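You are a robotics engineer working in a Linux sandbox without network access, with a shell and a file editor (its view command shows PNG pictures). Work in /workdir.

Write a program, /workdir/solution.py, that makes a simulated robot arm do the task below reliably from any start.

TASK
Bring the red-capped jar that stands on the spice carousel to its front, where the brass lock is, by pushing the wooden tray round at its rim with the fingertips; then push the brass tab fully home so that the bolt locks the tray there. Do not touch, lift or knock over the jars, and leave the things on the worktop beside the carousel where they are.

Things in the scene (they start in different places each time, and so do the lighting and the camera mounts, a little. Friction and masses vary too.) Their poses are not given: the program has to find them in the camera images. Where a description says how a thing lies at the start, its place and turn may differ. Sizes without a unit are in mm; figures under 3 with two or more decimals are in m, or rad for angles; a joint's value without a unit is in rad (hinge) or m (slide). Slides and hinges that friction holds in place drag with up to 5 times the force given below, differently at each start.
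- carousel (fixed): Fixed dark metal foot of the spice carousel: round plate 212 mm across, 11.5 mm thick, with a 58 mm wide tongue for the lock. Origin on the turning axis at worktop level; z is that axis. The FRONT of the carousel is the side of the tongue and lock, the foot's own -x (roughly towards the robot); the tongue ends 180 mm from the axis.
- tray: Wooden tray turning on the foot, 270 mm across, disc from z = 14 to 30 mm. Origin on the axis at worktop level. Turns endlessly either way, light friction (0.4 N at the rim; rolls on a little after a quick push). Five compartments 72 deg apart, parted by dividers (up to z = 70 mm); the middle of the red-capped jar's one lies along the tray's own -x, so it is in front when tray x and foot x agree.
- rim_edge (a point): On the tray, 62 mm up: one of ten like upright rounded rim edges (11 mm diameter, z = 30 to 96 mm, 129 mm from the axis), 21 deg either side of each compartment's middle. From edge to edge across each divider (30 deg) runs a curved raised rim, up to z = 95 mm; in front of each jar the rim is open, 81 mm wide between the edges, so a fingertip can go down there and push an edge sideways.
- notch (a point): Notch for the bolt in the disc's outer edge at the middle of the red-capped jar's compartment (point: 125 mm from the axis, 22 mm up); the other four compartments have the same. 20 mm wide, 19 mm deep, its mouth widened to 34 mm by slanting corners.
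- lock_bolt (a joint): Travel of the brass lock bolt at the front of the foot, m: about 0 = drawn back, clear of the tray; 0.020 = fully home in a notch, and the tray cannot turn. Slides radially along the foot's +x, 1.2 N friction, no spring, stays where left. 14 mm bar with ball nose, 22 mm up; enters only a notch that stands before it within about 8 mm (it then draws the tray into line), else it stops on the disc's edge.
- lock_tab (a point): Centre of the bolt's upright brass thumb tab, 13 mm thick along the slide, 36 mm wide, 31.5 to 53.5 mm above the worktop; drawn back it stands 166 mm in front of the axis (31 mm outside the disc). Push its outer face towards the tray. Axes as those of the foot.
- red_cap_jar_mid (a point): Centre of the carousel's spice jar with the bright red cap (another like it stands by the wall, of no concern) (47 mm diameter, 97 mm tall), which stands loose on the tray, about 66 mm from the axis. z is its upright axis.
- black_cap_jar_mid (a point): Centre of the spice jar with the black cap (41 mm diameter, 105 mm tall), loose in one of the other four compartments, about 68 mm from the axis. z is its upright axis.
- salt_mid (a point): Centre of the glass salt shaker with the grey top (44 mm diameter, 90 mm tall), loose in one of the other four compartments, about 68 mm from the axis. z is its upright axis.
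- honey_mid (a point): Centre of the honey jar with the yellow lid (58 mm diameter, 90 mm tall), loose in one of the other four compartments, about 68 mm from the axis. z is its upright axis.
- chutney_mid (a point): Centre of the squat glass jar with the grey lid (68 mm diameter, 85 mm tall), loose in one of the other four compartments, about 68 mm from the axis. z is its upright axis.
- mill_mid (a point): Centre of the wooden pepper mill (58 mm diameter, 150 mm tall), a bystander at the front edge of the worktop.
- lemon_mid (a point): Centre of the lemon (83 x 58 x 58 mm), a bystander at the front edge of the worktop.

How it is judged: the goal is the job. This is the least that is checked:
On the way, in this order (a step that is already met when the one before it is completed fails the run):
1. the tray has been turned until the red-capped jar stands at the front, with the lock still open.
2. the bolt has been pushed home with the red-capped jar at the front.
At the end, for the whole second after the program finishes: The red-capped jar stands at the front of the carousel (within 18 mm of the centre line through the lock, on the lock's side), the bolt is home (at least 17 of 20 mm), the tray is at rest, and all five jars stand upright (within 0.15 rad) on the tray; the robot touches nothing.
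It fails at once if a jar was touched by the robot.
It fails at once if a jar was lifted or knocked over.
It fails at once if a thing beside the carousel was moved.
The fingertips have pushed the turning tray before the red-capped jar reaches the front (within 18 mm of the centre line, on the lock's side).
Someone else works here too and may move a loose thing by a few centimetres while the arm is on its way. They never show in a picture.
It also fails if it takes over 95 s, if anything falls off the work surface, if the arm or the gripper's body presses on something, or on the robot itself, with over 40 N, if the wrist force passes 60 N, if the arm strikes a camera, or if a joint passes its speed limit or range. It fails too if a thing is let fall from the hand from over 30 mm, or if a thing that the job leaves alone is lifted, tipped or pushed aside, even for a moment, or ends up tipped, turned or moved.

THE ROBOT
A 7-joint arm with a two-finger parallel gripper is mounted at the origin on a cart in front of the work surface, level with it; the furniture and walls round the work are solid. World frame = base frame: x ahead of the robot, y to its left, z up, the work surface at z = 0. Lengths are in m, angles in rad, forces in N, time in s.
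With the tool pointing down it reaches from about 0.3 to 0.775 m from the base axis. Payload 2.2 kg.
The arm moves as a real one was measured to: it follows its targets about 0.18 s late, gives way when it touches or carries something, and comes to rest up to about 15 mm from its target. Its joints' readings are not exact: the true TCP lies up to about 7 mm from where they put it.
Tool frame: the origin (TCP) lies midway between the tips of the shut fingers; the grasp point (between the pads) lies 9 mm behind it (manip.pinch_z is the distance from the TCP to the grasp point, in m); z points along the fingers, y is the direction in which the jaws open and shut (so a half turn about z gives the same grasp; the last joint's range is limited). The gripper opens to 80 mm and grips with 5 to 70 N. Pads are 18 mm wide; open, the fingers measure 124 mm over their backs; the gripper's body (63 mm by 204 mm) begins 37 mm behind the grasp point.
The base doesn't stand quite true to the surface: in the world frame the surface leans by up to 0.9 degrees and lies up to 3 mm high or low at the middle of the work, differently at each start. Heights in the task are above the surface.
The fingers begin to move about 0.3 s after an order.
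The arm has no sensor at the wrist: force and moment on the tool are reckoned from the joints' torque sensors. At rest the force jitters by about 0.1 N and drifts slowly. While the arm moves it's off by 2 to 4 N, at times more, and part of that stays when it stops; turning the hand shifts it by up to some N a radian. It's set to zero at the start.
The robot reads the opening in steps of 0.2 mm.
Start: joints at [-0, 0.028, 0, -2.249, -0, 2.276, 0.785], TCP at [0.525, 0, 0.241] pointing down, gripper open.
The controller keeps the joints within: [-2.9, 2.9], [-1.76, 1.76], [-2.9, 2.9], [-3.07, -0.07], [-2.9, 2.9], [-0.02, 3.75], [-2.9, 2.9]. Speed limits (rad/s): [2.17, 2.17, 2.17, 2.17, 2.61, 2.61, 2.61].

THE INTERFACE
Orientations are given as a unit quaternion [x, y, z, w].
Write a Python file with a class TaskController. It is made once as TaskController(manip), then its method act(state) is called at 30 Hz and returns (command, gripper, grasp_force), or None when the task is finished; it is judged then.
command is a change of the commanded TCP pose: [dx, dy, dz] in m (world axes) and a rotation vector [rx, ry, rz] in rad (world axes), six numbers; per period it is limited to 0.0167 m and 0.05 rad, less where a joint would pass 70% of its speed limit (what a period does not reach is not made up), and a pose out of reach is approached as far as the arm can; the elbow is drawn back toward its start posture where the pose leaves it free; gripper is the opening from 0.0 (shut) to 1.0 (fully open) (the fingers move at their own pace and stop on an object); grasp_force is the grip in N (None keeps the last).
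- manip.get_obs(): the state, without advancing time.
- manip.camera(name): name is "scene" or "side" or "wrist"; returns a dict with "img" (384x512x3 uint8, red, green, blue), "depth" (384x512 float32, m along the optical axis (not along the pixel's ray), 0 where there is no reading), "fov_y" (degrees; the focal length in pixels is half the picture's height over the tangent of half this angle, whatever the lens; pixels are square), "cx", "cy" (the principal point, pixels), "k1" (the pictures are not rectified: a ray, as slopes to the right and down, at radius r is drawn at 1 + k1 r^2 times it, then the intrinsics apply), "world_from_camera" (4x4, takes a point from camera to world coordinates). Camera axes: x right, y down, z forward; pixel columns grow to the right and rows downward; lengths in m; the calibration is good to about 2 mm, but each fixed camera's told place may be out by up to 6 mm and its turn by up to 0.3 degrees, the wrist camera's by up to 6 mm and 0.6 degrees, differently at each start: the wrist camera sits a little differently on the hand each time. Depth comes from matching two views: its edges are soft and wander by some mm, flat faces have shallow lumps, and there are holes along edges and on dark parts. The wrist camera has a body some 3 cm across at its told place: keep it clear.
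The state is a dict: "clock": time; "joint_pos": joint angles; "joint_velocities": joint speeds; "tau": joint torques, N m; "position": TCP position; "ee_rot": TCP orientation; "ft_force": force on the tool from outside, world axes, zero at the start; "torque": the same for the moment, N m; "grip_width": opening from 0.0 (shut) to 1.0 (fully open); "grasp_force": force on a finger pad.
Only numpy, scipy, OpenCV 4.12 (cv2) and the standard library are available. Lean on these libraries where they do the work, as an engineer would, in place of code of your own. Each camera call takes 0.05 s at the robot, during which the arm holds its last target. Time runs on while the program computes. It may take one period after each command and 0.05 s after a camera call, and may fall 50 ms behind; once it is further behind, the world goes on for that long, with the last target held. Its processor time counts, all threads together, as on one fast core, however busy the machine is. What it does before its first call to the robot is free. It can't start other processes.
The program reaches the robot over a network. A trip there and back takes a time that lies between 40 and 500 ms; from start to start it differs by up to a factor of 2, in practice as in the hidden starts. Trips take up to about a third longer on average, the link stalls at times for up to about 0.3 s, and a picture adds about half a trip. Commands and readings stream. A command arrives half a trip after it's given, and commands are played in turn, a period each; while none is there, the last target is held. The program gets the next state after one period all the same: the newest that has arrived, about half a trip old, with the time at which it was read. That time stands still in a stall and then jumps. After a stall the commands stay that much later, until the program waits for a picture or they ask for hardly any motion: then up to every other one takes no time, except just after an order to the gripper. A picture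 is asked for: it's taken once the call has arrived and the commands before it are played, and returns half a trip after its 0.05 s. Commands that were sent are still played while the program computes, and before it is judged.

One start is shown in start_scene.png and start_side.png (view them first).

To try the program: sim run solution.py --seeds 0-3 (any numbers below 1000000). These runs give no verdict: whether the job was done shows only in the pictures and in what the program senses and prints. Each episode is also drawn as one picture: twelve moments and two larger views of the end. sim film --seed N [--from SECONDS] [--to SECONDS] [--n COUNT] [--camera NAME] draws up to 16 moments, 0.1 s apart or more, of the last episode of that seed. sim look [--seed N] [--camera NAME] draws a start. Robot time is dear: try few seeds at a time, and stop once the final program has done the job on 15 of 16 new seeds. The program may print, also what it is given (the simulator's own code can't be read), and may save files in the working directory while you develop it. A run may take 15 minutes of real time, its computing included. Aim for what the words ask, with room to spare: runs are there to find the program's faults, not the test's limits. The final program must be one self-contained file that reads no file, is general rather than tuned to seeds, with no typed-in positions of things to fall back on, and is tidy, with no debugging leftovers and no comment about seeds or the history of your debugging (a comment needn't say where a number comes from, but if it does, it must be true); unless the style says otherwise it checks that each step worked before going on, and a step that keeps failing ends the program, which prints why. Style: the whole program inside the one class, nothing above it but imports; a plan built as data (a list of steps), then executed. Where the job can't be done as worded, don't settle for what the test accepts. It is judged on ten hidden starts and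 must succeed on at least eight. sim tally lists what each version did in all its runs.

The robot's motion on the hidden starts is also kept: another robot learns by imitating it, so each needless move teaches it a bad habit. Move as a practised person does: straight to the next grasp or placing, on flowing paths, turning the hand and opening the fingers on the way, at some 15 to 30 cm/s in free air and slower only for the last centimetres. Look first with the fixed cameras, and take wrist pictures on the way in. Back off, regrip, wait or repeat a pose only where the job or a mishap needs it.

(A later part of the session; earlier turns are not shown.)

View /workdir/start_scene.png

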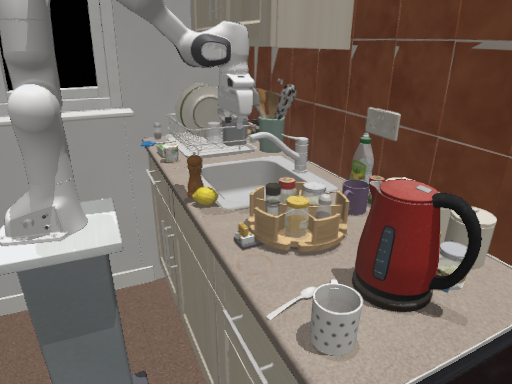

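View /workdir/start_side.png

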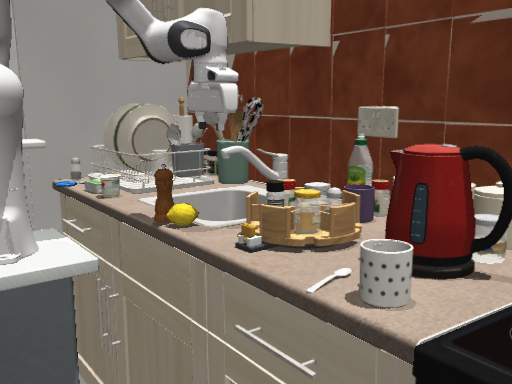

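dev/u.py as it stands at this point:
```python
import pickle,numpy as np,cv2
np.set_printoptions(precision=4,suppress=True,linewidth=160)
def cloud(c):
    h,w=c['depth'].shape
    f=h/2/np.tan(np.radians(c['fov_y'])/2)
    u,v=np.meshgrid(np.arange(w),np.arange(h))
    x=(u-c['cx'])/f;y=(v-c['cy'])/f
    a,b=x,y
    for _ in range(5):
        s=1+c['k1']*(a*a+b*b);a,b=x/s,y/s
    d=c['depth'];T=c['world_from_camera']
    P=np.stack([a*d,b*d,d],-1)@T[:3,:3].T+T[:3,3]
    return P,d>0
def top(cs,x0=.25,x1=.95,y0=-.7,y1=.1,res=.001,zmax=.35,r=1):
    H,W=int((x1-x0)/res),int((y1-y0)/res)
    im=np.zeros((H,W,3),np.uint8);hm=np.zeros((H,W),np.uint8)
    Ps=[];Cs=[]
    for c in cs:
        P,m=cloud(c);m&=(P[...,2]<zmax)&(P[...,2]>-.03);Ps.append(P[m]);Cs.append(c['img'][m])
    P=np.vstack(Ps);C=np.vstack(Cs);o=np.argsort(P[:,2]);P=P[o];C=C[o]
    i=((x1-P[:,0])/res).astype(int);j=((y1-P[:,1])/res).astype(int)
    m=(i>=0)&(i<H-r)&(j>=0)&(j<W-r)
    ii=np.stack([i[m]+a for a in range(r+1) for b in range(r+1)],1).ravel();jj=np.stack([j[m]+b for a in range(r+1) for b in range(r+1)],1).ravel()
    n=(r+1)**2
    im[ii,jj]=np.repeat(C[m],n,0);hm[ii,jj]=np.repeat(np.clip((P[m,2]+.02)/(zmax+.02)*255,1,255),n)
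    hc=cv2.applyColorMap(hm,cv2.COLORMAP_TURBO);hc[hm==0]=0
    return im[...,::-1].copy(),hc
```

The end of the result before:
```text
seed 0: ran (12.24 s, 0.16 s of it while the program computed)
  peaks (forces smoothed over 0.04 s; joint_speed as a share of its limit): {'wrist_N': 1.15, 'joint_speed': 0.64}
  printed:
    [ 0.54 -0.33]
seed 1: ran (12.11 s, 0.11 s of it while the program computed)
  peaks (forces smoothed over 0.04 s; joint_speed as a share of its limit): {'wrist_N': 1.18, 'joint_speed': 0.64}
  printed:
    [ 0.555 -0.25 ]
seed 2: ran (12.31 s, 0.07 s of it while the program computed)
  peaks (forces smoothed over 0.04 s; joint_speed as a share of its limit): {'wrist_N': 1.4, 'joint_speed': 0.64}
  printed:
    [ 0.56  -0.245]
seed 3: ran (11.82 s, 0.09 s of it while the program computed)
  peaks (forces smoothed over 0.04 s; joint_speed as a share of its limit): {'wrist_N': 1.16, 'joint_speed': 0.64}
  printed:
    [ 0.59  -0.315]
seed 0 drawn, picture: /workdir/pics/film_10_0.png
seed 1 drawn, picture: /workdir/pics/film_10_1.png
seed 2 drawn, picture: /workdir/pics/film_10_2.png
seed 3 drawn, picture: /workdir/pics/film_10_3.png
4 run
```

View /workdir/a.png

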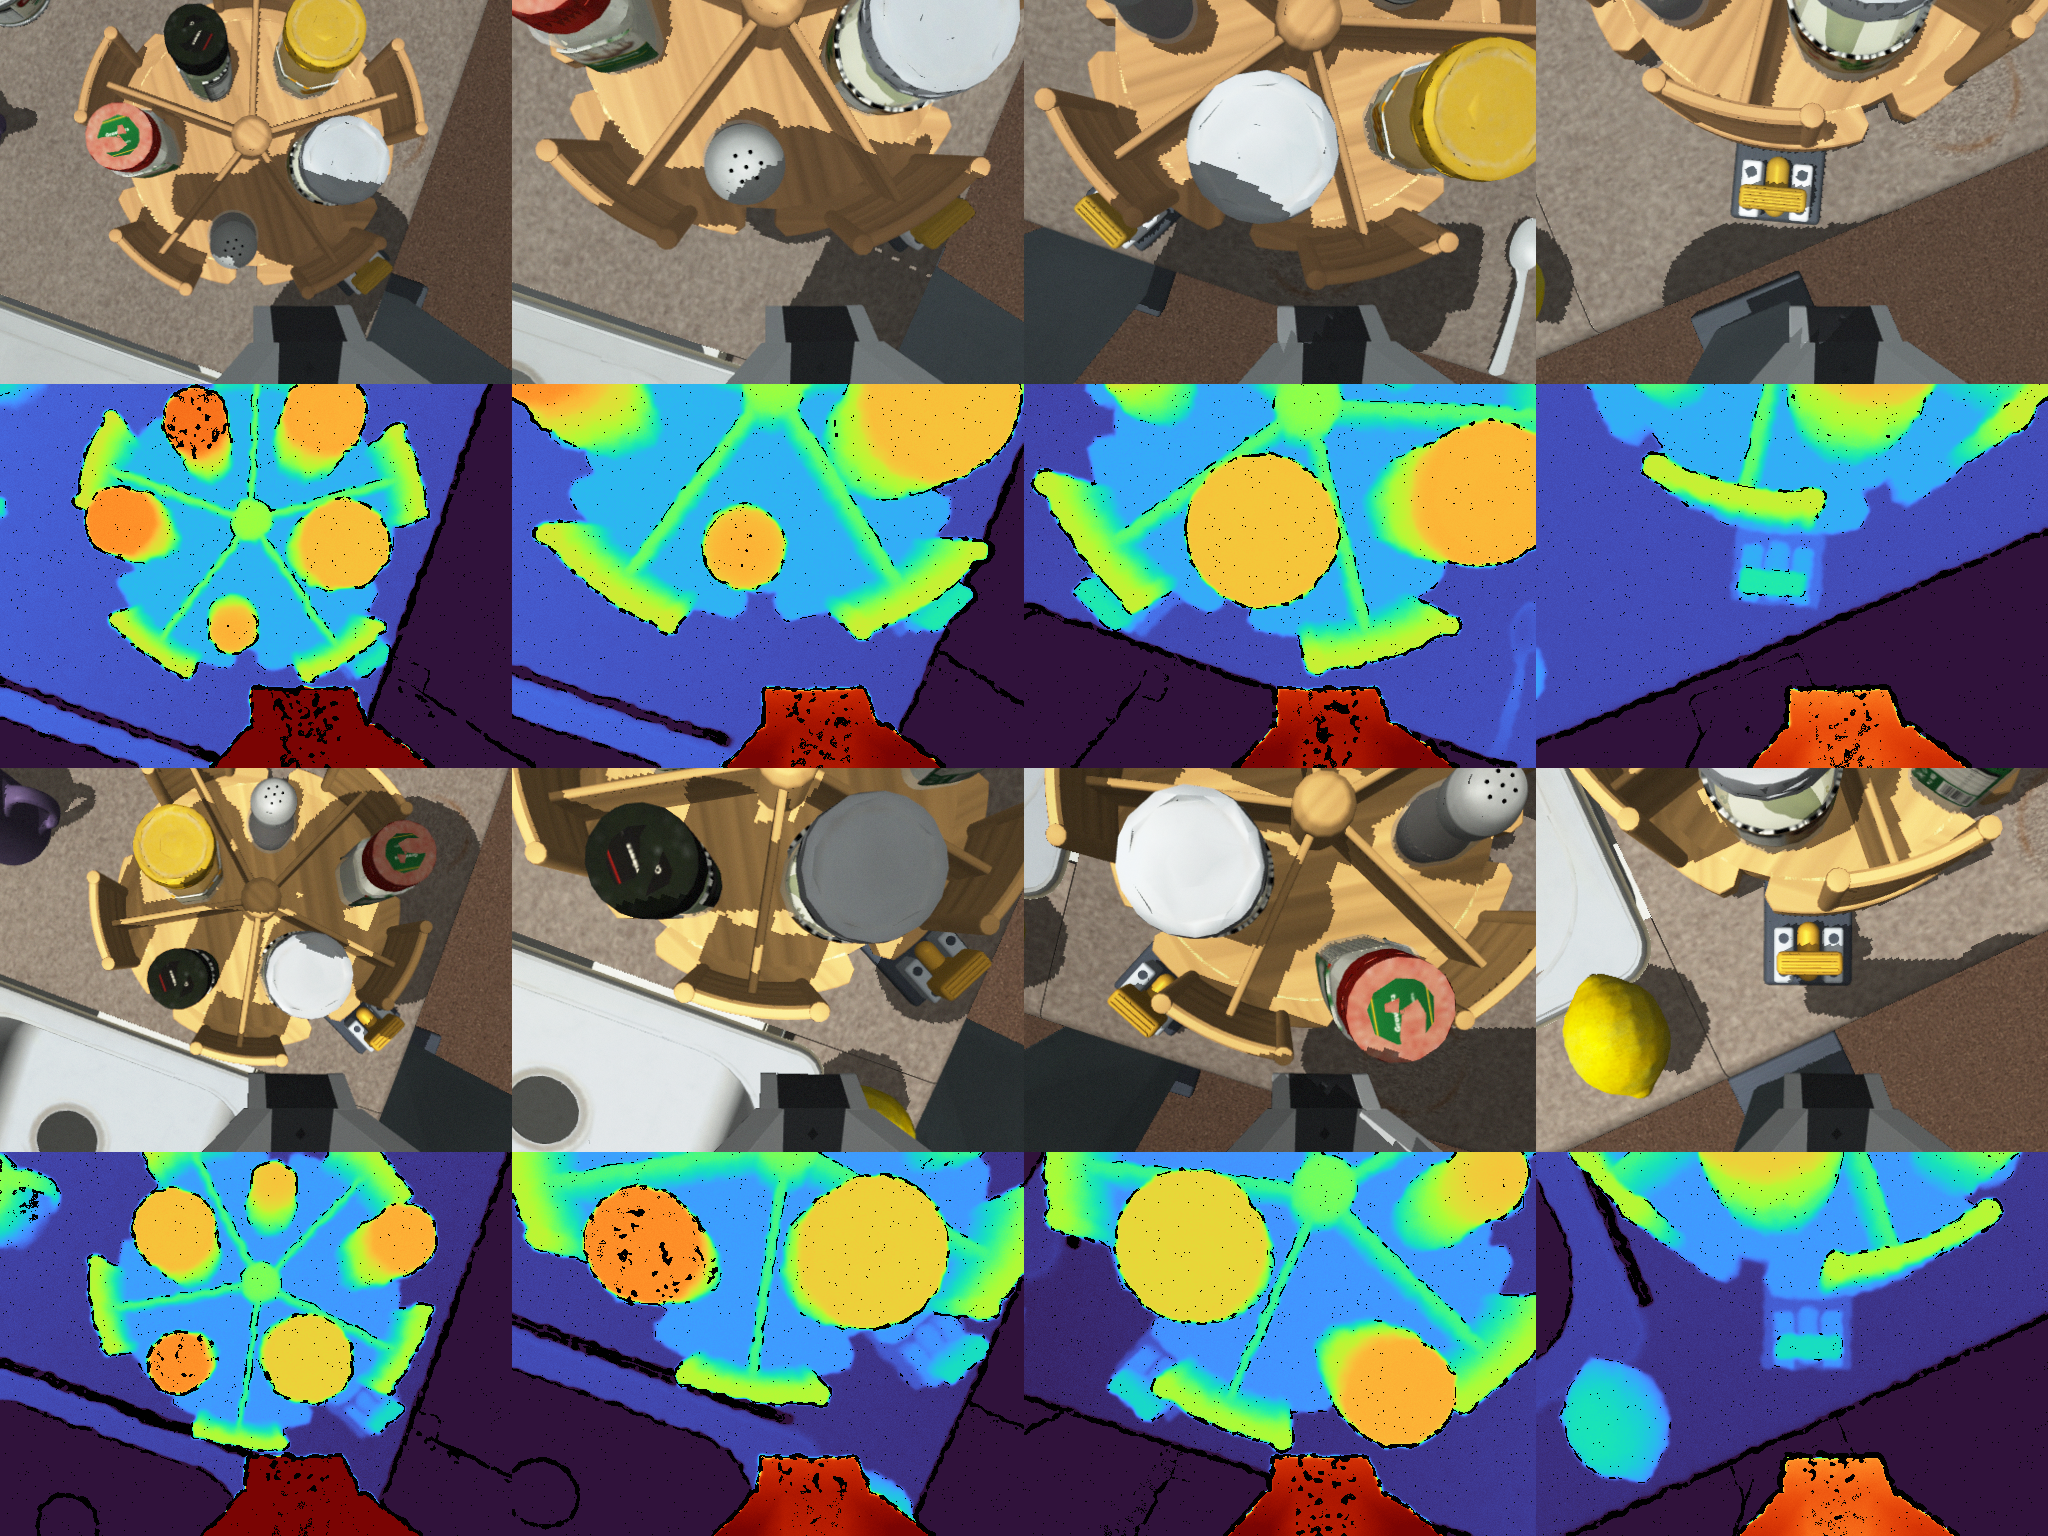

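```bash
cd /workdir; cat > dev/v4.py <<'E'
from u import *
from scipy.spatial.transform import Rotation as R
ims=[]
for k in range(4):
    d=pickle.load(open(f'data/w{k}.pkl','rb'))
    print('run',k,d['c'])
    for p in d['pics'][2:]:
        st=p['st'];T=np.eye(4);T[:3,:3]=R.from_quat(st['ee_rot']).as_matrix();T[:3,3]=st['position']
        X=np.linalg.inv(T)@p['world_from_camera']
        e=''
        if p['i']:
            cp,cq,_=d['log'][p['i']-1]; e=(st['position']-cp)*1e3,np.degrees((R.from_quat(st['ee_rot'])*R.from_quat(cq).inv()).as_rotvec())
        print(X[:3,3]*1e3,R.from_matrix(X[:3,:3]).as_rotvec(),e,st['ft_force'],st['grip_width'])
    p=dict(d['pics'][-1]);p['world_from_camera']=X
    P,m=cloud(p);m&=p['depth']<.135;Q=P[m]*1e3;C=p['img'][m]
    row=[]
    for a,b in((1,2),(0,2),(1,0)):
        im=np.full((400,640,3),(60,0,0),np.uint8)
        for g in range(-40,41,10):
            cv2.line(im,(320+g*8,0),(320+g*8,400),(0,90,0) if g else (0,200,0));cv2.line(im,(0,280+g*8),(640,280+g*8),(0,90,0) if g else (0,200,0))
        u=(320+Q[:,a]*8).astype(int);v=(280+Q[:,b]*8).astype(int);o=(u>=0)&(u<640)&(v>=0)&(v<400)
        im[v[o],u[o]]=np.clip(C[o].astype(int)+100,0,255)
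        row.append(im)
    ims.append(np.hstack(row))
cv2.imwrite('a.png',np.vstack(ims))
d=pickle.load(open(f'data/w0.pkl','rb'))
for i,(p,q,st) in enumerate(d['log']):
    if i%5==0: print(i,round(st['clock'],2),p*1e3,(st['position']-d['log'][max(i-7,0)][0])*1e3,st['ft_force'].round(1))
print(d['log'][100][2]['joint_pos'],d['log'][220][2]['joint_pos'])
E
python dev/v4.py
```

View /workdir/a.png

```text
run 0 [ 0.54 -0.33]
[ 70.9328 -12.4732 -91.2619] [-0.2661 -0.2645  1.5557]  [-0.1219 -0.4706  0.0329] 1.0002484472049689
[ 69.583  -13.2573 -91.7935] [-0.2672 -0.2654  1.5455] (array([-6.9587,  6.5297,  0.042 ]), array([1.0624, 0.8078, 0.9957])) [ 5.4137 -6.1592 -1.7773] 0.006062111801242236
[ 70.942  -12.4556 -91.2599] [-0.2662 -0.2645  1.5557] (array([-6.5357,  5.2076,  0.0074]), array([0.9995, 0.6365, 0.3934])) [ 6.5353 -5.9408 -0.8972] 0.006062111801242236
[ 70.9426 -12.4585 -91.258 ] [-0.2662 -0.2645  1.5557] (array([ 1.4194, -2.4003,  0.6941]), array([-0.8484,  1.1457,  0.9168])) [ 5.028  -6.4673 -1.1996] 0.006062111801242236
[ 70.9352 -12.4855 -91.2276] [-0.2664 -0.2646  1.5556] (array([ 4.4656, 21.4635,  1.7807]), array([-1.1546,  0.6859, -9.9939])) [-4.2352  0.8194  0.6824] 0.006062111801242236
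[ 70.9186 -12.4621 -91.2598] [-0.2661 -0.2645  1.5556] (array([12.9936, 13.9547, -5.3052]), array([ 1.5462,  0.4239, -7.4524])) [ 3.0363 -1.0234  0.5154] 0.006062111801242236
run 1 [ 0.59  -0.315]
[ 70.9325 -12.4777 -91.2652] [-0.2661 -0.2645  1.5557]  [-0.4817  0.1229  0.2694] 1.0002484472049689
[ 69.7668 -12.6858 -91.628 ] [-0.2677 -0.2653  1.5472] (array([-6.8735,  6.921 , -0.5   ]), array([1.1363, 0.6696, 1.1859])) [-0.7291 -2.6788 -1.1493] 0.006062111801242236
[ 70.9481 -12.443  -91.2646] [-0.2662 -0.2645  1.5557] (array([-6.2329,  4.7209, -0.1543]), array([0.9564, 0.4411, 0.4786])) [ 0.1948 -3.3851 -2.3604] 0.006062111801242236
[ 70.9514 -12.4568 -91.2576] [-0.2661 -0.2645  1.5557] (array([ 1.5523, -2.3433,  0.5738]), array([-0.9847,  1.1323,  0.8683])) [-1.0463 -1.8996 -0.8596] 0.006062111801242236
[ 70.9248 -12.4649 -91.2349] [-0.2666 -0.2646  1.5557] (array([ 1.2239, 15.9378,  1.7157]), array([-1.3455,  0.755 , -7.3291])) [-1.281  -0.6092 -2.6898] 0.006062111801242236
[ 70.9188 -12.3891 -91.2622] [-0.2663 -0.2645  1.5556] (array([10.6735,  9.3791, -5.0687]), array([ 1.2084,  0.4964, -4.9047])) [-0.5269 -1.3091 -1.0635] 0.006062111801242236
run 2 [ 0.555 -0.25 ]
[ 70.9295 -12.4749 -91.2559] [-0.2662 -0.2645  1.5557]  [-0.1968  0.2342  0.1262] 1.0002484472049689
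[ 70.2549 -13.6196 -91.336 ] [-0.2676 -0.2648  1.5453] (array([-4.5136,  4.7475, -2.7561]), array([0.9378, 1.123 , 0.9638])) [-7.0813  3.9991 -0.6101] 0.006062111801242236
[ 70.9573 -12.449  -91.252 ] [-0.2662 -0.2645  1.5558] (array([-4.8565,  3.2873, -2.6512]), array([0.927 , 0.9212, 0.3088])) [-6.901   4.4478  0.3528] 0.006062111801242236
[ 70.9233 -12.4874 -91.2624] [-0.2661 -0.2644  1.5556] (array([ 1.5778, -3.7003,  0.5835]), array([-0.9141,  0.9441,  0.8573])) [-5.4185  2.2554  3.1094] 0.006062111801242236
[ 70.9359 -12.4914 -91.2401] [-0.2666 -0.2645  1.5556] (array([ 4.1976, 25.5021,  1.4934]), array([ -1.0502,   0.4392, -11.8921])) [0.0386 2.5342 2.2202] 0.006062111801242236
[ 70.9179 -12.5206 -91.2525] [-0.2662 -0.2645  1.5552] (array([13.1924, 19.2008, -5.7044]), array([ 1.9418,  0.5702, -9.9235])) [-1.0363  0.2288  0.7076] 0.006062111801242236
run 3 [ 0.56  -0.245]
[ 70.9314 -12.4809 -91.2679] [-0.2661 -0.2645  1.5557]  [ 0.0373 -0.1347  0.0296] 1.0002484472049689
[ 70.0799 -13.5275 -91.0959] [-0.2683 -0.2647  1.5446] (array([-5.2127,  5.0332, -1.9612]), array([0.9494, 0.9732, 0.9696])) [ 0.0067 -1.0194  2.0748] 0.006062111801242236
[ 70.9382 -12.4701 -91.2606] [-0.2662 -0.2645  1.5558] (array([-5.5587,  3.4693, -1.7862]), array([0.928 , 0.7946, 0.3393])) [ 0.4623 -1.8989  1.4019] 0.006062111801242236
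[ 70.9249 -12.4864 -91.2631] [-0.2661 -0.2644  1.5556] (array([ 1.6394, -3.6289,  0.5667]), array([-0.9243,  0.9351,  0.8517])) [-0.5239 -1.8774  0.7734] 0.006062111801242236
[ 70.9303 -12.4915 -91.2406] [-0.2666 -0.2645  1.5556] (array([ 3.9228, 25.1391,  1.4947]), array([ -1.0713,   0.4364, -11.7333])) [ 0.3497 -0.9985 -0.3372] 0.006062111801242236
[ 70.8933 -12.4213 -91.2539] [-0.2662 -0.2645  1.5556] (array([13.1664, 19.4607, -5.6958]), array([  2.1286,   0.4573, -10.1502])) [ 0.0984 -3.0777 -0.5817] 0.006062111801242236
0 0.0 [525.3838  -0.0093 242.0023] [ 0.0004  0.0119 -0.0008] [0. 0. 0.]
5 0.71 [525.3044  -2.2591 242.1556] [ 0.0026  0.009  -0.0001] [-0.1 -0.6 -0. ]
10 0.88 [524.9561 -12.1299 242.828 ] [ 0.0269  0.7036 -0.0468] [ 0.  -0.4  0.1]
15 1.03 [524.2478 -32.198  244.195 ] [ 0.2456  5.945  -0.4813] [0.8 1.1 0.2]
20 1.19 [523.1911 -62.1348 246.2342] [ 1.9103 13.335  -1.0814] [ 0.1  3.  -1. ]
25 1.38 [521.8734 -99.4708 248.7775] [ 6.5237 14.7388 -1.1778] [-0.1  1.4 -3. ]
30 1.54 [ 520.4302 -140.3603  251.5628] [ 9.2494 15.8402 -2.7644] [ 1.  -0.2 -1.8]
35 1.71 [ 519.0189 -180.3462  254.2866] [ 9.3103 15.7651 -3.4024] [ 2.7 -0.8 -1.4]
40 1.88 [ 517.7915 -215.124   256.6556] [ 7.6396 14.7921 -2.7228] [ 4.5 -0.8 -2.7]
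45 2.04 [ 516.8673 -241.307   258.4391] [ 3.5623 13.6662 -1.0838] [ 5.2 -2.2 -2.2]
50 2.21 [ 516.3068 -257.19    259.521 ] [-2.2042 12.9338  0.1387] [ 2.5 -2.6 -0.9]
55 2.36 [ 516.0835 -263.5148  259.9519] [-6.4633 13.5688  0.3082] [ 4.8 -5.5 -2.8]
60 2.54 [ 516.0586 -264.2215  260.    ] [-7.6593  9.3957  0.4062] [ 5.4 -5.6 -0.5]
65 2.89 [ 516.0586 -264.2215  260.    ] [-6.4743  5.8112 -0.127 ] [ 5.6 -6.3 -1. ]
70 3.05 [ 516.0586 -264.2215  260.    ] [-6.4421  5.5785 -0.0236] [ 7.  -5.6 -1.3]
75 3.23 [ 516.0586 -264.2215  260.    ] [-6.5642  5.2132  0.0288] [ 7.1 -6.3 -1.1]
80 3.38 [ 516.0517 -264.2027  259.9648] [-6.5656  5.1793  0.0185] [ 7.  -6.2 -1.1]
85 3.73 [ 514.9294 -261.1192  254.208 ] [-6.5537  5.1612 -0.0025] [ 6.4 -6.1 -1.2]
90 3.89 [ 510.9587 -250.2096  233.8401] [-6.0898  4.4719  1.348 ] [ 6.4 -6.5 -0.4]
95 4.06 [ 505.0962 -234.1025  203.7685] [-2.4869 -0.5272  9.3747] [ 5.1 -4.7  1.1]
100 4.22 [ 499.7427 -219.394   176.308 ] [ 1.8319 -5.9797 15.9301] [ 8.2 -7.4  1.1]
105 4.38 [ 496.9381 -211.6883  161.9216] [ 3.2996 -7.2659 15.6305] [ 4.3 -6.9 -1.3]
110 4.56 [ 496.5634 -210.659   160.    ] [ 2.3518 -4.2845  7.4738] [ 5.7 -5.5 -2.2]
115 4.72 [ 496.5634 -210.659   160.    ] [ 1.4901 -2.0468  1.3264] [ 5.2 -5.6 -0.5]
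120 4.89 [ 496.5634 -210.659   160.    ] [ 1.4336 -2.0469  0.6315] [ 5.6 -6.3 -0.9]
125 5.06 [ 496.5634 -210.659   160.    ] [ 1.3829 -2.4417  0.6873] [ 5.4 -6.4 -1.4]
130 5.22 [ 496.5586 -210.6608  160.    ] [ 1.3969 -2.4535  0.6983] [ 5.  -6.6 -0.9]
135 5.57 [ 495.6222 -211.0058  160.    ] [ 1.4203 -2.3965  0.6923] [ 5.  -6.7 -1.2]
140 5.73 [ 491.3959 -212.6686  160.    ] [ 1.7426 -2.3239  0.7153] [ 5.4 -6.9 -0.8]
145 5.9 [ 482.6055 -216.7089  160.    ] [ 4.4002 -1.6275  0.5516] [ 5.5 -6.7 -0.9]
150 6.07 [ 469.4153 -224.4216  160.    ] [ 8.891 -0.32  -1.902] [ 6.9 -4.1 -1.2]
155 6.22 [ 453.3835 -237.1206  160.    ] [13.4909  0.4585 -5.039 ] [ 6.2 -6.7 -1.9]
160 6.4 [ 437.1604 -255.4814  160.    ] [15.3289  0.8712 -6.2208] [ 5.7 -4.2 -0.5]
165 6.56 [ 423.7519 -278.8593  160.    ] [16.5256  3.7439 -5.8088] [ 3.8 -2.5 -1.6]
170 6.73 [ 415.4622 -305.1134  160.    ] [15.563   8.2518 -4.7614] [ 4.3 -2.7 -1.6]
175 6.89 [ 413.0055 -331.1822  160.    ] [15.3566 17.6732 -3.9508] [ 3.5 -0.6  1.6]
180 7.07 [ 415.3111 -354.1182  160.    ] [ 8.5561 26.0606 -3.4626] [ 1.4  1.1 -1.4]
185 7.23 [ 420.1327 -371.9623  160.    ] [ 0.9112 30.9308  1.0986] [ 2.1  1.6 -1.9]
190 7.4 [ 425.069  -384.0357  160.    ] [-2.6073 30.4534  5.1105] [-0.5 -0.2 -0.4]
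195 7.57 [ 428.4623 -390.7318  160.    ] [-2.9612 28.0547  5.2533] [-2.   1.4 -0.3]
200 7.73 [ 429.8601 -393.2314  160.    ] [-1.3316 25.3972  3.6055] [-2.7  2.4 -2. ]
205 7.9 [ 430.0148 -393.5     160.    ] [ 1.1477 23.1152  2.2296] [-2.7  1.5 -0.1]
210 8.07 [ 430.0148 -393.5     160.    ] [ 3.1765 21.5342  1.6197] [-3.2  1.3 -0.1]
215 8.22 [ 430.0148 -393.5     160.    ] [ 4.0633 21.2459  1.5778] [-3.7  1.4  0.1]
220 8.39 [ 430.0148 -393.5     160.    ] [ 4.3872 21.4118  1.7183] [-4.6  0.7  0.8]
225 8.57 [ 429.9977 -393.4763  159.9959] [ 4.4376 21.4533  1.746 ] [-4.3  0.9  0.9]
230 8.92 [ 427.0617 -389.4088  159.2901] [ 4.4649 21.4648  1.7833] [-4.4  0.8  0.7]
235 9.09 [ 415.8286 -373.8467  156.5899] [ 5.4156 20.1242  2.0199] [-4.7  0.7  0.7]
240 9.26 [ 397.0104 -347.7763  152.0663] [12.9845 11.3362  2.1055] [-3.4 -0.1  2.7]
245 9.42 [ 375.6535 -318.1889  146.9324] [23.3253 -1.1046 -2.4587] [-2.1 -2.7 -1.1]
250 9.59 [ 358.0428 -293.7912  142.699 ] [28.842  -5.2379 -6.4985] [-0.8  0.3 -0.3]
255 9.76 [ 348.6053 -280.7167  140.4304] [32.0574 -6.7727 -5.4485] [ 0.7 -0.7 -0.2]
260 9.93 [ 346.8148 -278.2362  140.    ] [27.9969 -0.7085 -5.4038] [ 1.6 -0.9  1.6]
265 10.09 [ 346.8148 -278.2362  140.    ] [18.9953  9.6051 -6.4086] [2.5 1.7 1.3]
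270 10.26 [ 346.8148 -278.2362  140.    ] [13.6925 14.0862 -5.974 ] [ 2.6 -2.3 -0.6]
275 10.43 [ 346.8148 -278.2362  140.    ] [13.182  14.2476 -5.3231] [ 3.1 -1.6  0.1]
280 10.59 [ 346.8148 -278.2362  140.    ] [13.0275 14.0131 -5.3116] [ 3.  -0.9 -0.1]
[-0.286   0.0825 -0.1261 -2.2665 -0.3795  2.5147  1.8707] [-0.7917  0.2528  0.0582 -2.21    0.2634  2.5472 -0.5134]
```

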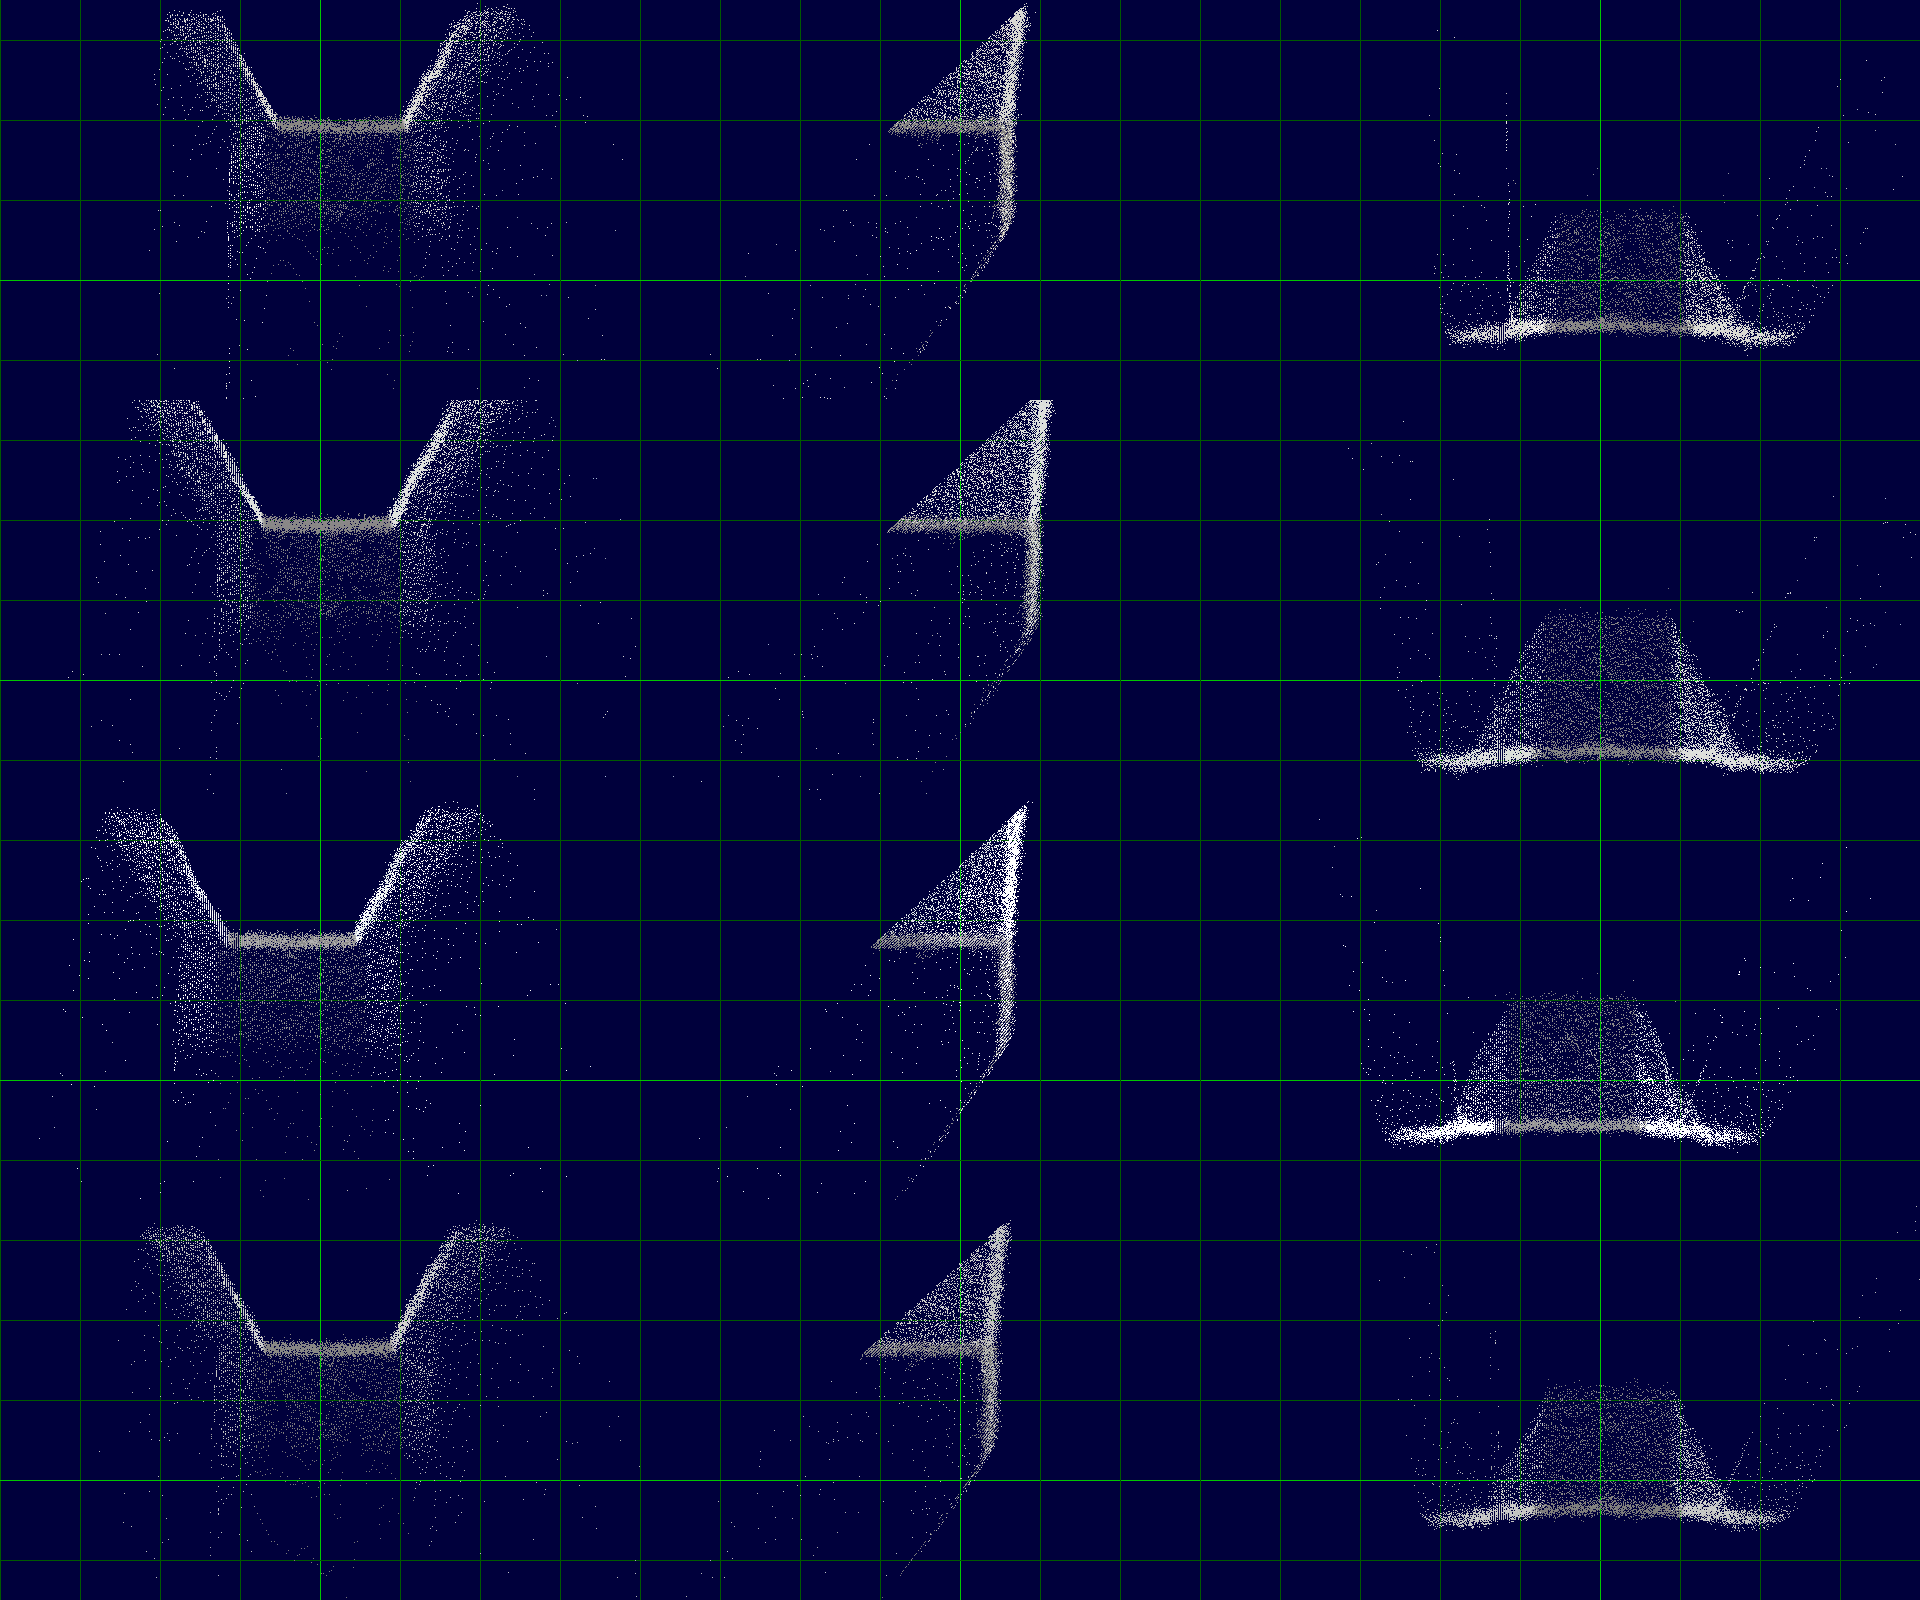

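```bash
cd /workdir; cat > dev/v5.py <<'E'
from u import *
rows=[]
for k in (0,3):
    d=pickle.load(open(f'data/w{k}.pkl','rb'));c=d['c']
    r=[]
    for i in (4,5,7):
        a,b=top([d['pics'][i]],c[0]-.2,c[0]+.15,c[1]-.16,c[1]+.16,res=.0005,zmax=.14)
        r.append(b)
    rows.append(np.hstack(r))
cv2.imwrite('a.png',np.vstack(rows))
E
python dev/v5.py
```

View /workdir/a.png

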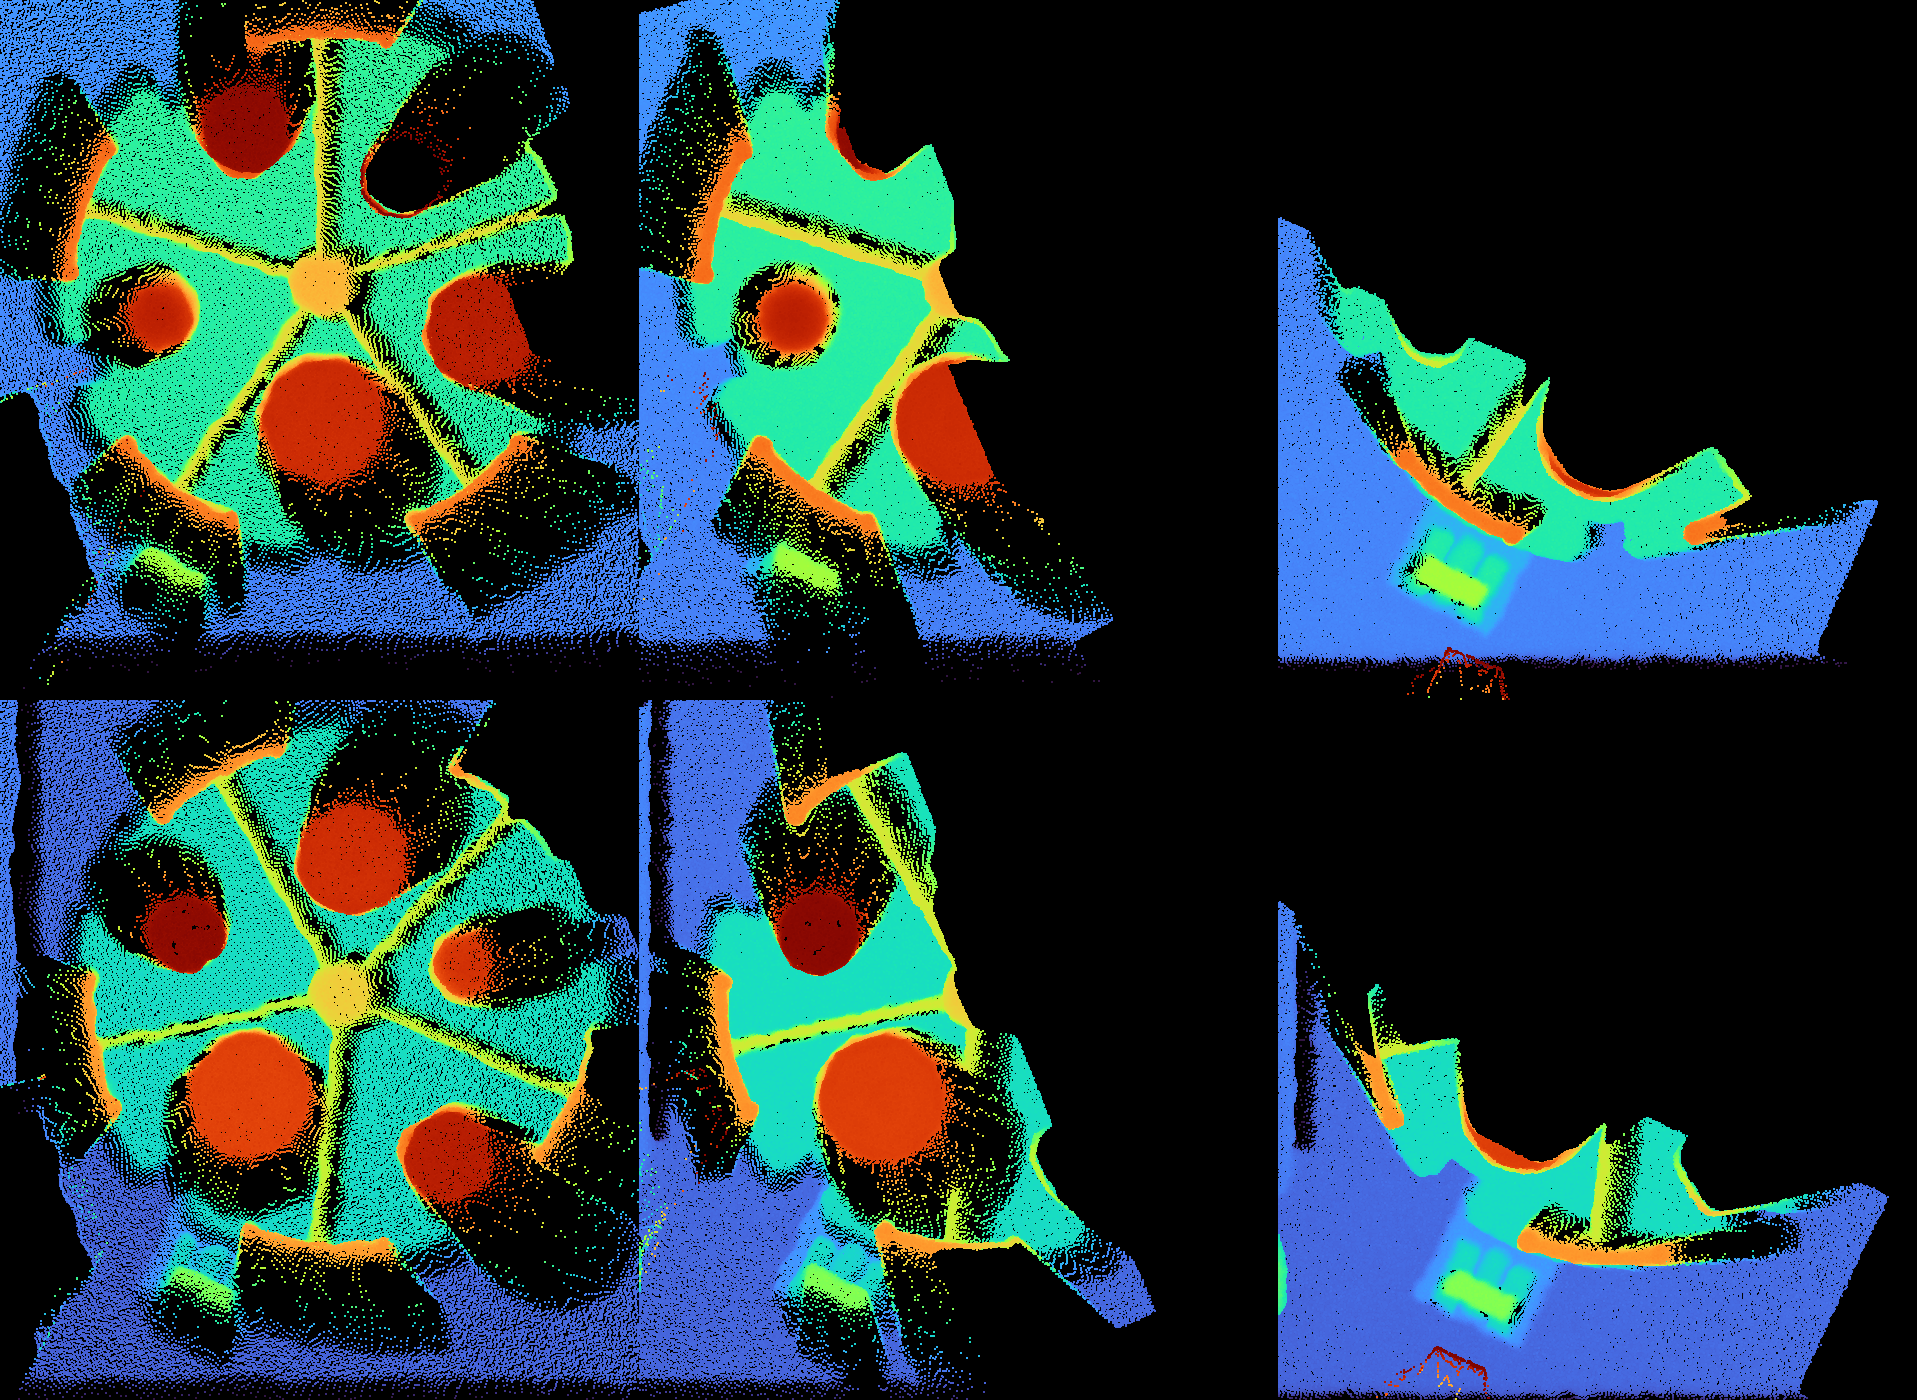

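```bash
cd /workdir; cat > dev/kin.py <<'E'
from u import *
from scipy.spatial.transform import Rotation as R
DH=[(0,.333,0),(0,0,-1),(0,.316,1),(.0825,0,1),(-.0825,.384,-1),(0,0,1),(.088,0,1)]
def fk(q,L=.107+.1122):
    T=np.eye(4);Z=[];O=[]
    for (a,d,al),t in zip(DH,q):
        ca,sa=1-abs(al),al;c,s=np.cos(t),np.sin(t)
        T=T@np.array([[c,-s,0,a],[s*ca,c*ca,-sa,-d*sa],[s*sa,c*sa,ca,d*ca],[0,0,0,1]]);Z.append(T[:3,2]);O.append(T[:3,3])
    p=T[:3,3]+L*T[:3,2];Z=np.array(Z);O=np.array(O)
    return p,R.from_matrix(T[:3,:3])*R.from_euler('z',-np.pi/4),np.vstack([np.cross(Z,p-O).T,Z.T])
if __name__=='__main__':
  d=pickle.load(open('data/w1.pkl','rb'))
  for i in (0,100,220):
    st=d['log'][i][2];p,r,J=fk(st['joint_pos']);print((p-st['position'])*1e3,(r*R.from_quat(st['ee_rot']).inv()).as_rotvec())
  q0=d['log'][0][2]['joint_pos'];q=q0.copy()
  for i,(p,r,st) in enumerate(d['log']):
    for _ in range(3):
        a,b,J=fk(q);Ji=np.linalg.pinv(J);q=q+Ji@np.r_[p-a,(R.from_quat(r)*b.inv()).as_rotvec()]+(np.eye(7)-Ji@J)@(q0-q)*.02
    if i%5==0: print(i,(q-st['joint_pos']).round(3),st['joint_velocities'].round(2))
E
python dev/kin.py
```

```text
[-0. -0.  0.] [-0. -0.  0.]
[-0. -0.  0.] [-0.  0.  0.]
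[-0. -0. -0.] [-0. -0.  0.]
0 [-0. -0. -0. -0. -0.  0.  0.] [ 0.  0. -0. -0.  0. -0.  0.]
5 [-0.002 -0.    -0.002 -0.001 -0.002  0.003  0.008] [ 0.  0.  0. -0. -0.  0.  0.]
10 [-0.009 -0.002 -0.01  -0.004 -0.013  0.016  0.045] [ 0.  0.  0.  0.  0. -0.  0.]
15 [-0.022 -0.004 -0.024 -0.008 -0.036  0.04   0.109] [-0.02 -0.   -0.04 -0.    0.    0.02  0.16]
20 [-0.035 -0.002 -0.037 -0.009 -0.068  0.063  0.183] [-0.08 -0.   -0.1   0.   -0.1   0.12  0.38]
25 [-0.039  0.008 -0.047 -0.001 -0.091  0.074  0.247] [-0.14 -0.   -0.15 -0.   -0.21  0.19  0.63]
30 [-0.035  0.029 -0.058  0.02  -0.109  0.072  0.297] [-0.17  0.   -0.17 -0.   -0.3   0.22  0.84]
35 [-0.021  0.055 -0.07   0.053 -0.116  0.058  0.325] [-0.17  0.04 -0.19  0.01 -0.35  0.24  0.99]
40 [ 0.001  0.076 -0.083  0.083 -0.106  0.037  0.316] [-0.15  0.12 -0.19  0.12 -0.36  0.16  1.03]
45 [ 0.03   0.078 -0.089  0.087 -0.074  0.019  0.247] [-0.11  0.18 -0.16  0.21 -0.3   0.07  0.93]
50 [ 0.055  0.067 -0.095  0.074 -0.045  0.012  0.173] [-0.08  0.18 -0.12  0.22 -0.21  0.01  0.73]
55 [ 0.075  0.05  -0.098  0.053 -0.021  0.011  0.101] [-0.05  0.14 -0.07  0.18 -0.13  0.    0.49]
60 [ 0.092  0.032 -0.102  0.031 -0.003  0.012  0.039] [-0.04  0.08 -0.01  0.09 -0.05 -0.    0.24]
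65 [ 0.102  0.022 -0.109  0.019  0.006  0.012  0.008] [-0.    0.    0.    0.01 -0.01  0.    0.03]
70 [ 0.107  0.022 -0.114  0.018  0.008  0.012  0.004] [-0.   -0.   -0.    0.   -0.01 -0.    0.01]
75 [ 0.112  0.023 -0.118  0.018  0.011  0.012  0.002] [-0.01 -0.    0.01  0.   -0.01 -0.    0.  ]
80 [ 0.118  0.023 -0.124  0.018  0.013  0.013  0.001] [-0.03  0.    0.02  0.   -0.01  0.    0.01]
85 [ 0.127  0.027 -0.13   0.009  0.022  0.02  -0.001] [-0.02  0.    0.02  0.   -0.    0.    0.  ]
90 [ 0.136  0.041 -0.13  -0.02   0.049  0.047 -0.004] [-0.03  0.03  0.04 -0.    0.    0.    0.02]
95 [ 0.147  0.057 -0.131 -0.058  0.095  0.087 -0.017] [-0.02  0.13  0.08 -0.03 -0.    0.03  0.06]
100 [ 0.161  0.061 -0.142 -0.069  0.142  0.104 -0.045] [-0.01  0.2   0.11 -0.18  0.1   0.22  0.06]
105 [ 0.178  0.042 -0.166 -0.05   0.15   0.081 -0.066] [-0.01  0.22  0.1  -0.18  0.17  0.25  0.02]
110 [ 0.196  0.015 -0.195 -0.029  0.139  0.05  -0.074] [-0.01  0.13  0.06 -0.09  0.1   0.15  0.  ]
115 [ 0.211  0.005 -0.213 -0.022  0.137  0.038 -0.079] [-0.01  0.01  0.01 -0.01  0.02  0.02 -0.  ]
120 [ 0.223  0.005 -0.223 -0.022  0.141  0.036 -0.082] [-0.01  0.    0.    0.    0.    0.   -0.  ]
125 [ 0.232  0.006 -0.231 -0.022  0.145  0.036 -0.085] [-0. -0.  0.  0. -0. -0. -0.]
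130 [ 0.238  0.007 -0.237 -0.022  0.149  0.037 -0.088] [ 0.  0.  0.  0.  0.  0. -0.]
135 [ 0.24   0.005 -0.241 -0.027  0.151  0.04  -0.098] [-0.  0.  0.  0. -0.  0. -0.]
140 [ 0.234 -0.006 -0.241 -0.044  0.151  0.054 -0.14 ] [-0.01  0.    0.01  0.    0.    0.01 -0.  ]
145 [ 0.216 -0.028 -0.235 -0.076  0.152  0.077 -0.229] [-0.04  0.    0.03 -0.04 -0.    0.08 -0.09]
150 [ 0.187 -0.057 -0.223 -0.11   0.163  0.097 -0.338] [-0.13 -0.04  0.04 -0.14 -0.    0.18 -0.47]
155 [ 0.148 -0.075 -0.202 -0.129  0.2    0.107 -0.469] [-0.24 -0.12  0.08 -0.25  0.08  0.25 -0.86]
160 [ 0.11  -0.071 -0.175 -0.115  0.256  0.092 -0.592] [-0.38 -0.17  0.14 -0.3   0.29  0.28 -1.37]
165 [ 0.073 -0.05  -0.147 -0.073  0.317  0.051 -0.722] [-0.47 -0.15  0.19 -0.25  0.48  0.22 -1.65]
170 [ 0.051 -0.015 -0.135 -0.009  0.344 -0.011 -0.818] [-0.48 -0.07  0.23 -0.11  0.58  0.08 -1.67]
175 [ 0.047  0.024 -0.141  0.063  0.316 -0.079 -0.853] [-0.49  0.    0.24  0.    0.58  0.   -1.67]
180 [ 0.058  0.068 -0.154  0.14   0.26  -0.149 -0.826] [-0.5   0.    0.23  0.05  0.47 -0.08 -1.67]
185 [ 0.093  0.104 -0.171  0.184  0.198 -0.169 -0.687] [-0.41  0.1   0.17  0.31  0.23 -0.34 -1.66]
190 [ 0.113  0.112 -0.176  0.185  0.165 -0.16  -0.543] [-0.29  0.21  0.12  0.4   0.09 -0.34 -1.34]
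195 [ 0.129  0.094 -0.178  0.156  0.149 -0.136 -0.422] [-0.17  0.24  0.08  0.37  0.   -0.27 -0.82]
200 [ 0.137  0.067 -0.178  0.117  0.143 -0.11  -0.336] [-0.08  0.17  0.04  0.25  0.   -0.16 -0.42]
205 [ 0.139  0.046 -0.176  0.087  0.14  -0.092 -0.283] [-0.02  0.09  0.01  0.13 -0.   -0.08 -0.22]
210 [ 0.136  0.037 -0.173  0.073  0.138 -0.082 -0.259] [-0.    0.03 -0.    0.06 -0.   -0.04 -0.09]
215 [ 0.133  0.034 -0.169  0.068  0.136 -0.079 -0.25 ] [ 0.    0.    0.    0.01  0.   -0.01 -0.02]
220 [ 0.131  0.034 -0.167  0.067  0.134 -0.078 -0.246] [ 0.    0.   -0.    0.    0.01 -0.   -0.01]
225 [ 0.13   0.034 -0.165  0.067  0.132 -0.077 -0.244] [ 0.   -0.    0.    0.    0.01 -0.   -0.01]
230 [ 0.133  0.02  -0.165  0.04   0.14  -0.056 -0.223] [ 0.    0.   -0.   -0.    0.01  0.   -0.  ]
235 [ 0.15  -0.03  -0.168 -0.057  0.175  0.023 -0.151] [ 0.   -0.    0.   -0.    0.12  0.   -0.  ]
240 [ 0.187 -0.106 -0.174 -0.196  0.221  0.137 -0.044] [ 0.02 -0.04 -0.   -0.24  0.28  0.32  0.24]
245 [ 0.227 -0.156 -0.177 -0.267  0.261  0.189  0.009] [ 0.15 -0.27  0.01 -0.71  0.45  0.73  0.65]
250 [ 0.254 -0.154 -0.184 -0.25   0.284  0.18  -0.006] [ 0.22 -0.4   0.08 -0.9   0.54  0.86  0.84]
255 [ 0.258 -0.107 -0.208 -0.153  0.263  0.1   -0.101] [ 0.24 -0.37  0.1  -0.78  0.47  0.73  0.78]
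260 [ 0.251 -0.059 -0.24  -0.056  0.22   0.014 -0.204] [ 0.16 -0.24  0.05 -0.47  0.25  0.41  0.49]
265 [ 0.252 -0.031 -0.26  -0.005  0.201 -0.028 -0.26 ] [ 0.03 -0.1  -0.   -0.15  0.05  0.1   0.17]
270 [ 0.264 -0.023 -0.272  0.006  0.2   -0.035 -0.277] [-0.   -0.02  0.   -0.02  0.01  0.01  0.04]
275 [ 0.274 -0.022 -0.282  0.007  0.2   -0.035 -0.282] [ 0.   -0.    0.   -0.    0.01 -0.    0.01]
280 [ 0.281 -0.021 -0.289  0.007  0.201 -0.036 -0.283] [ 0. -0.  0. -0.  0. -0. -0.]
```

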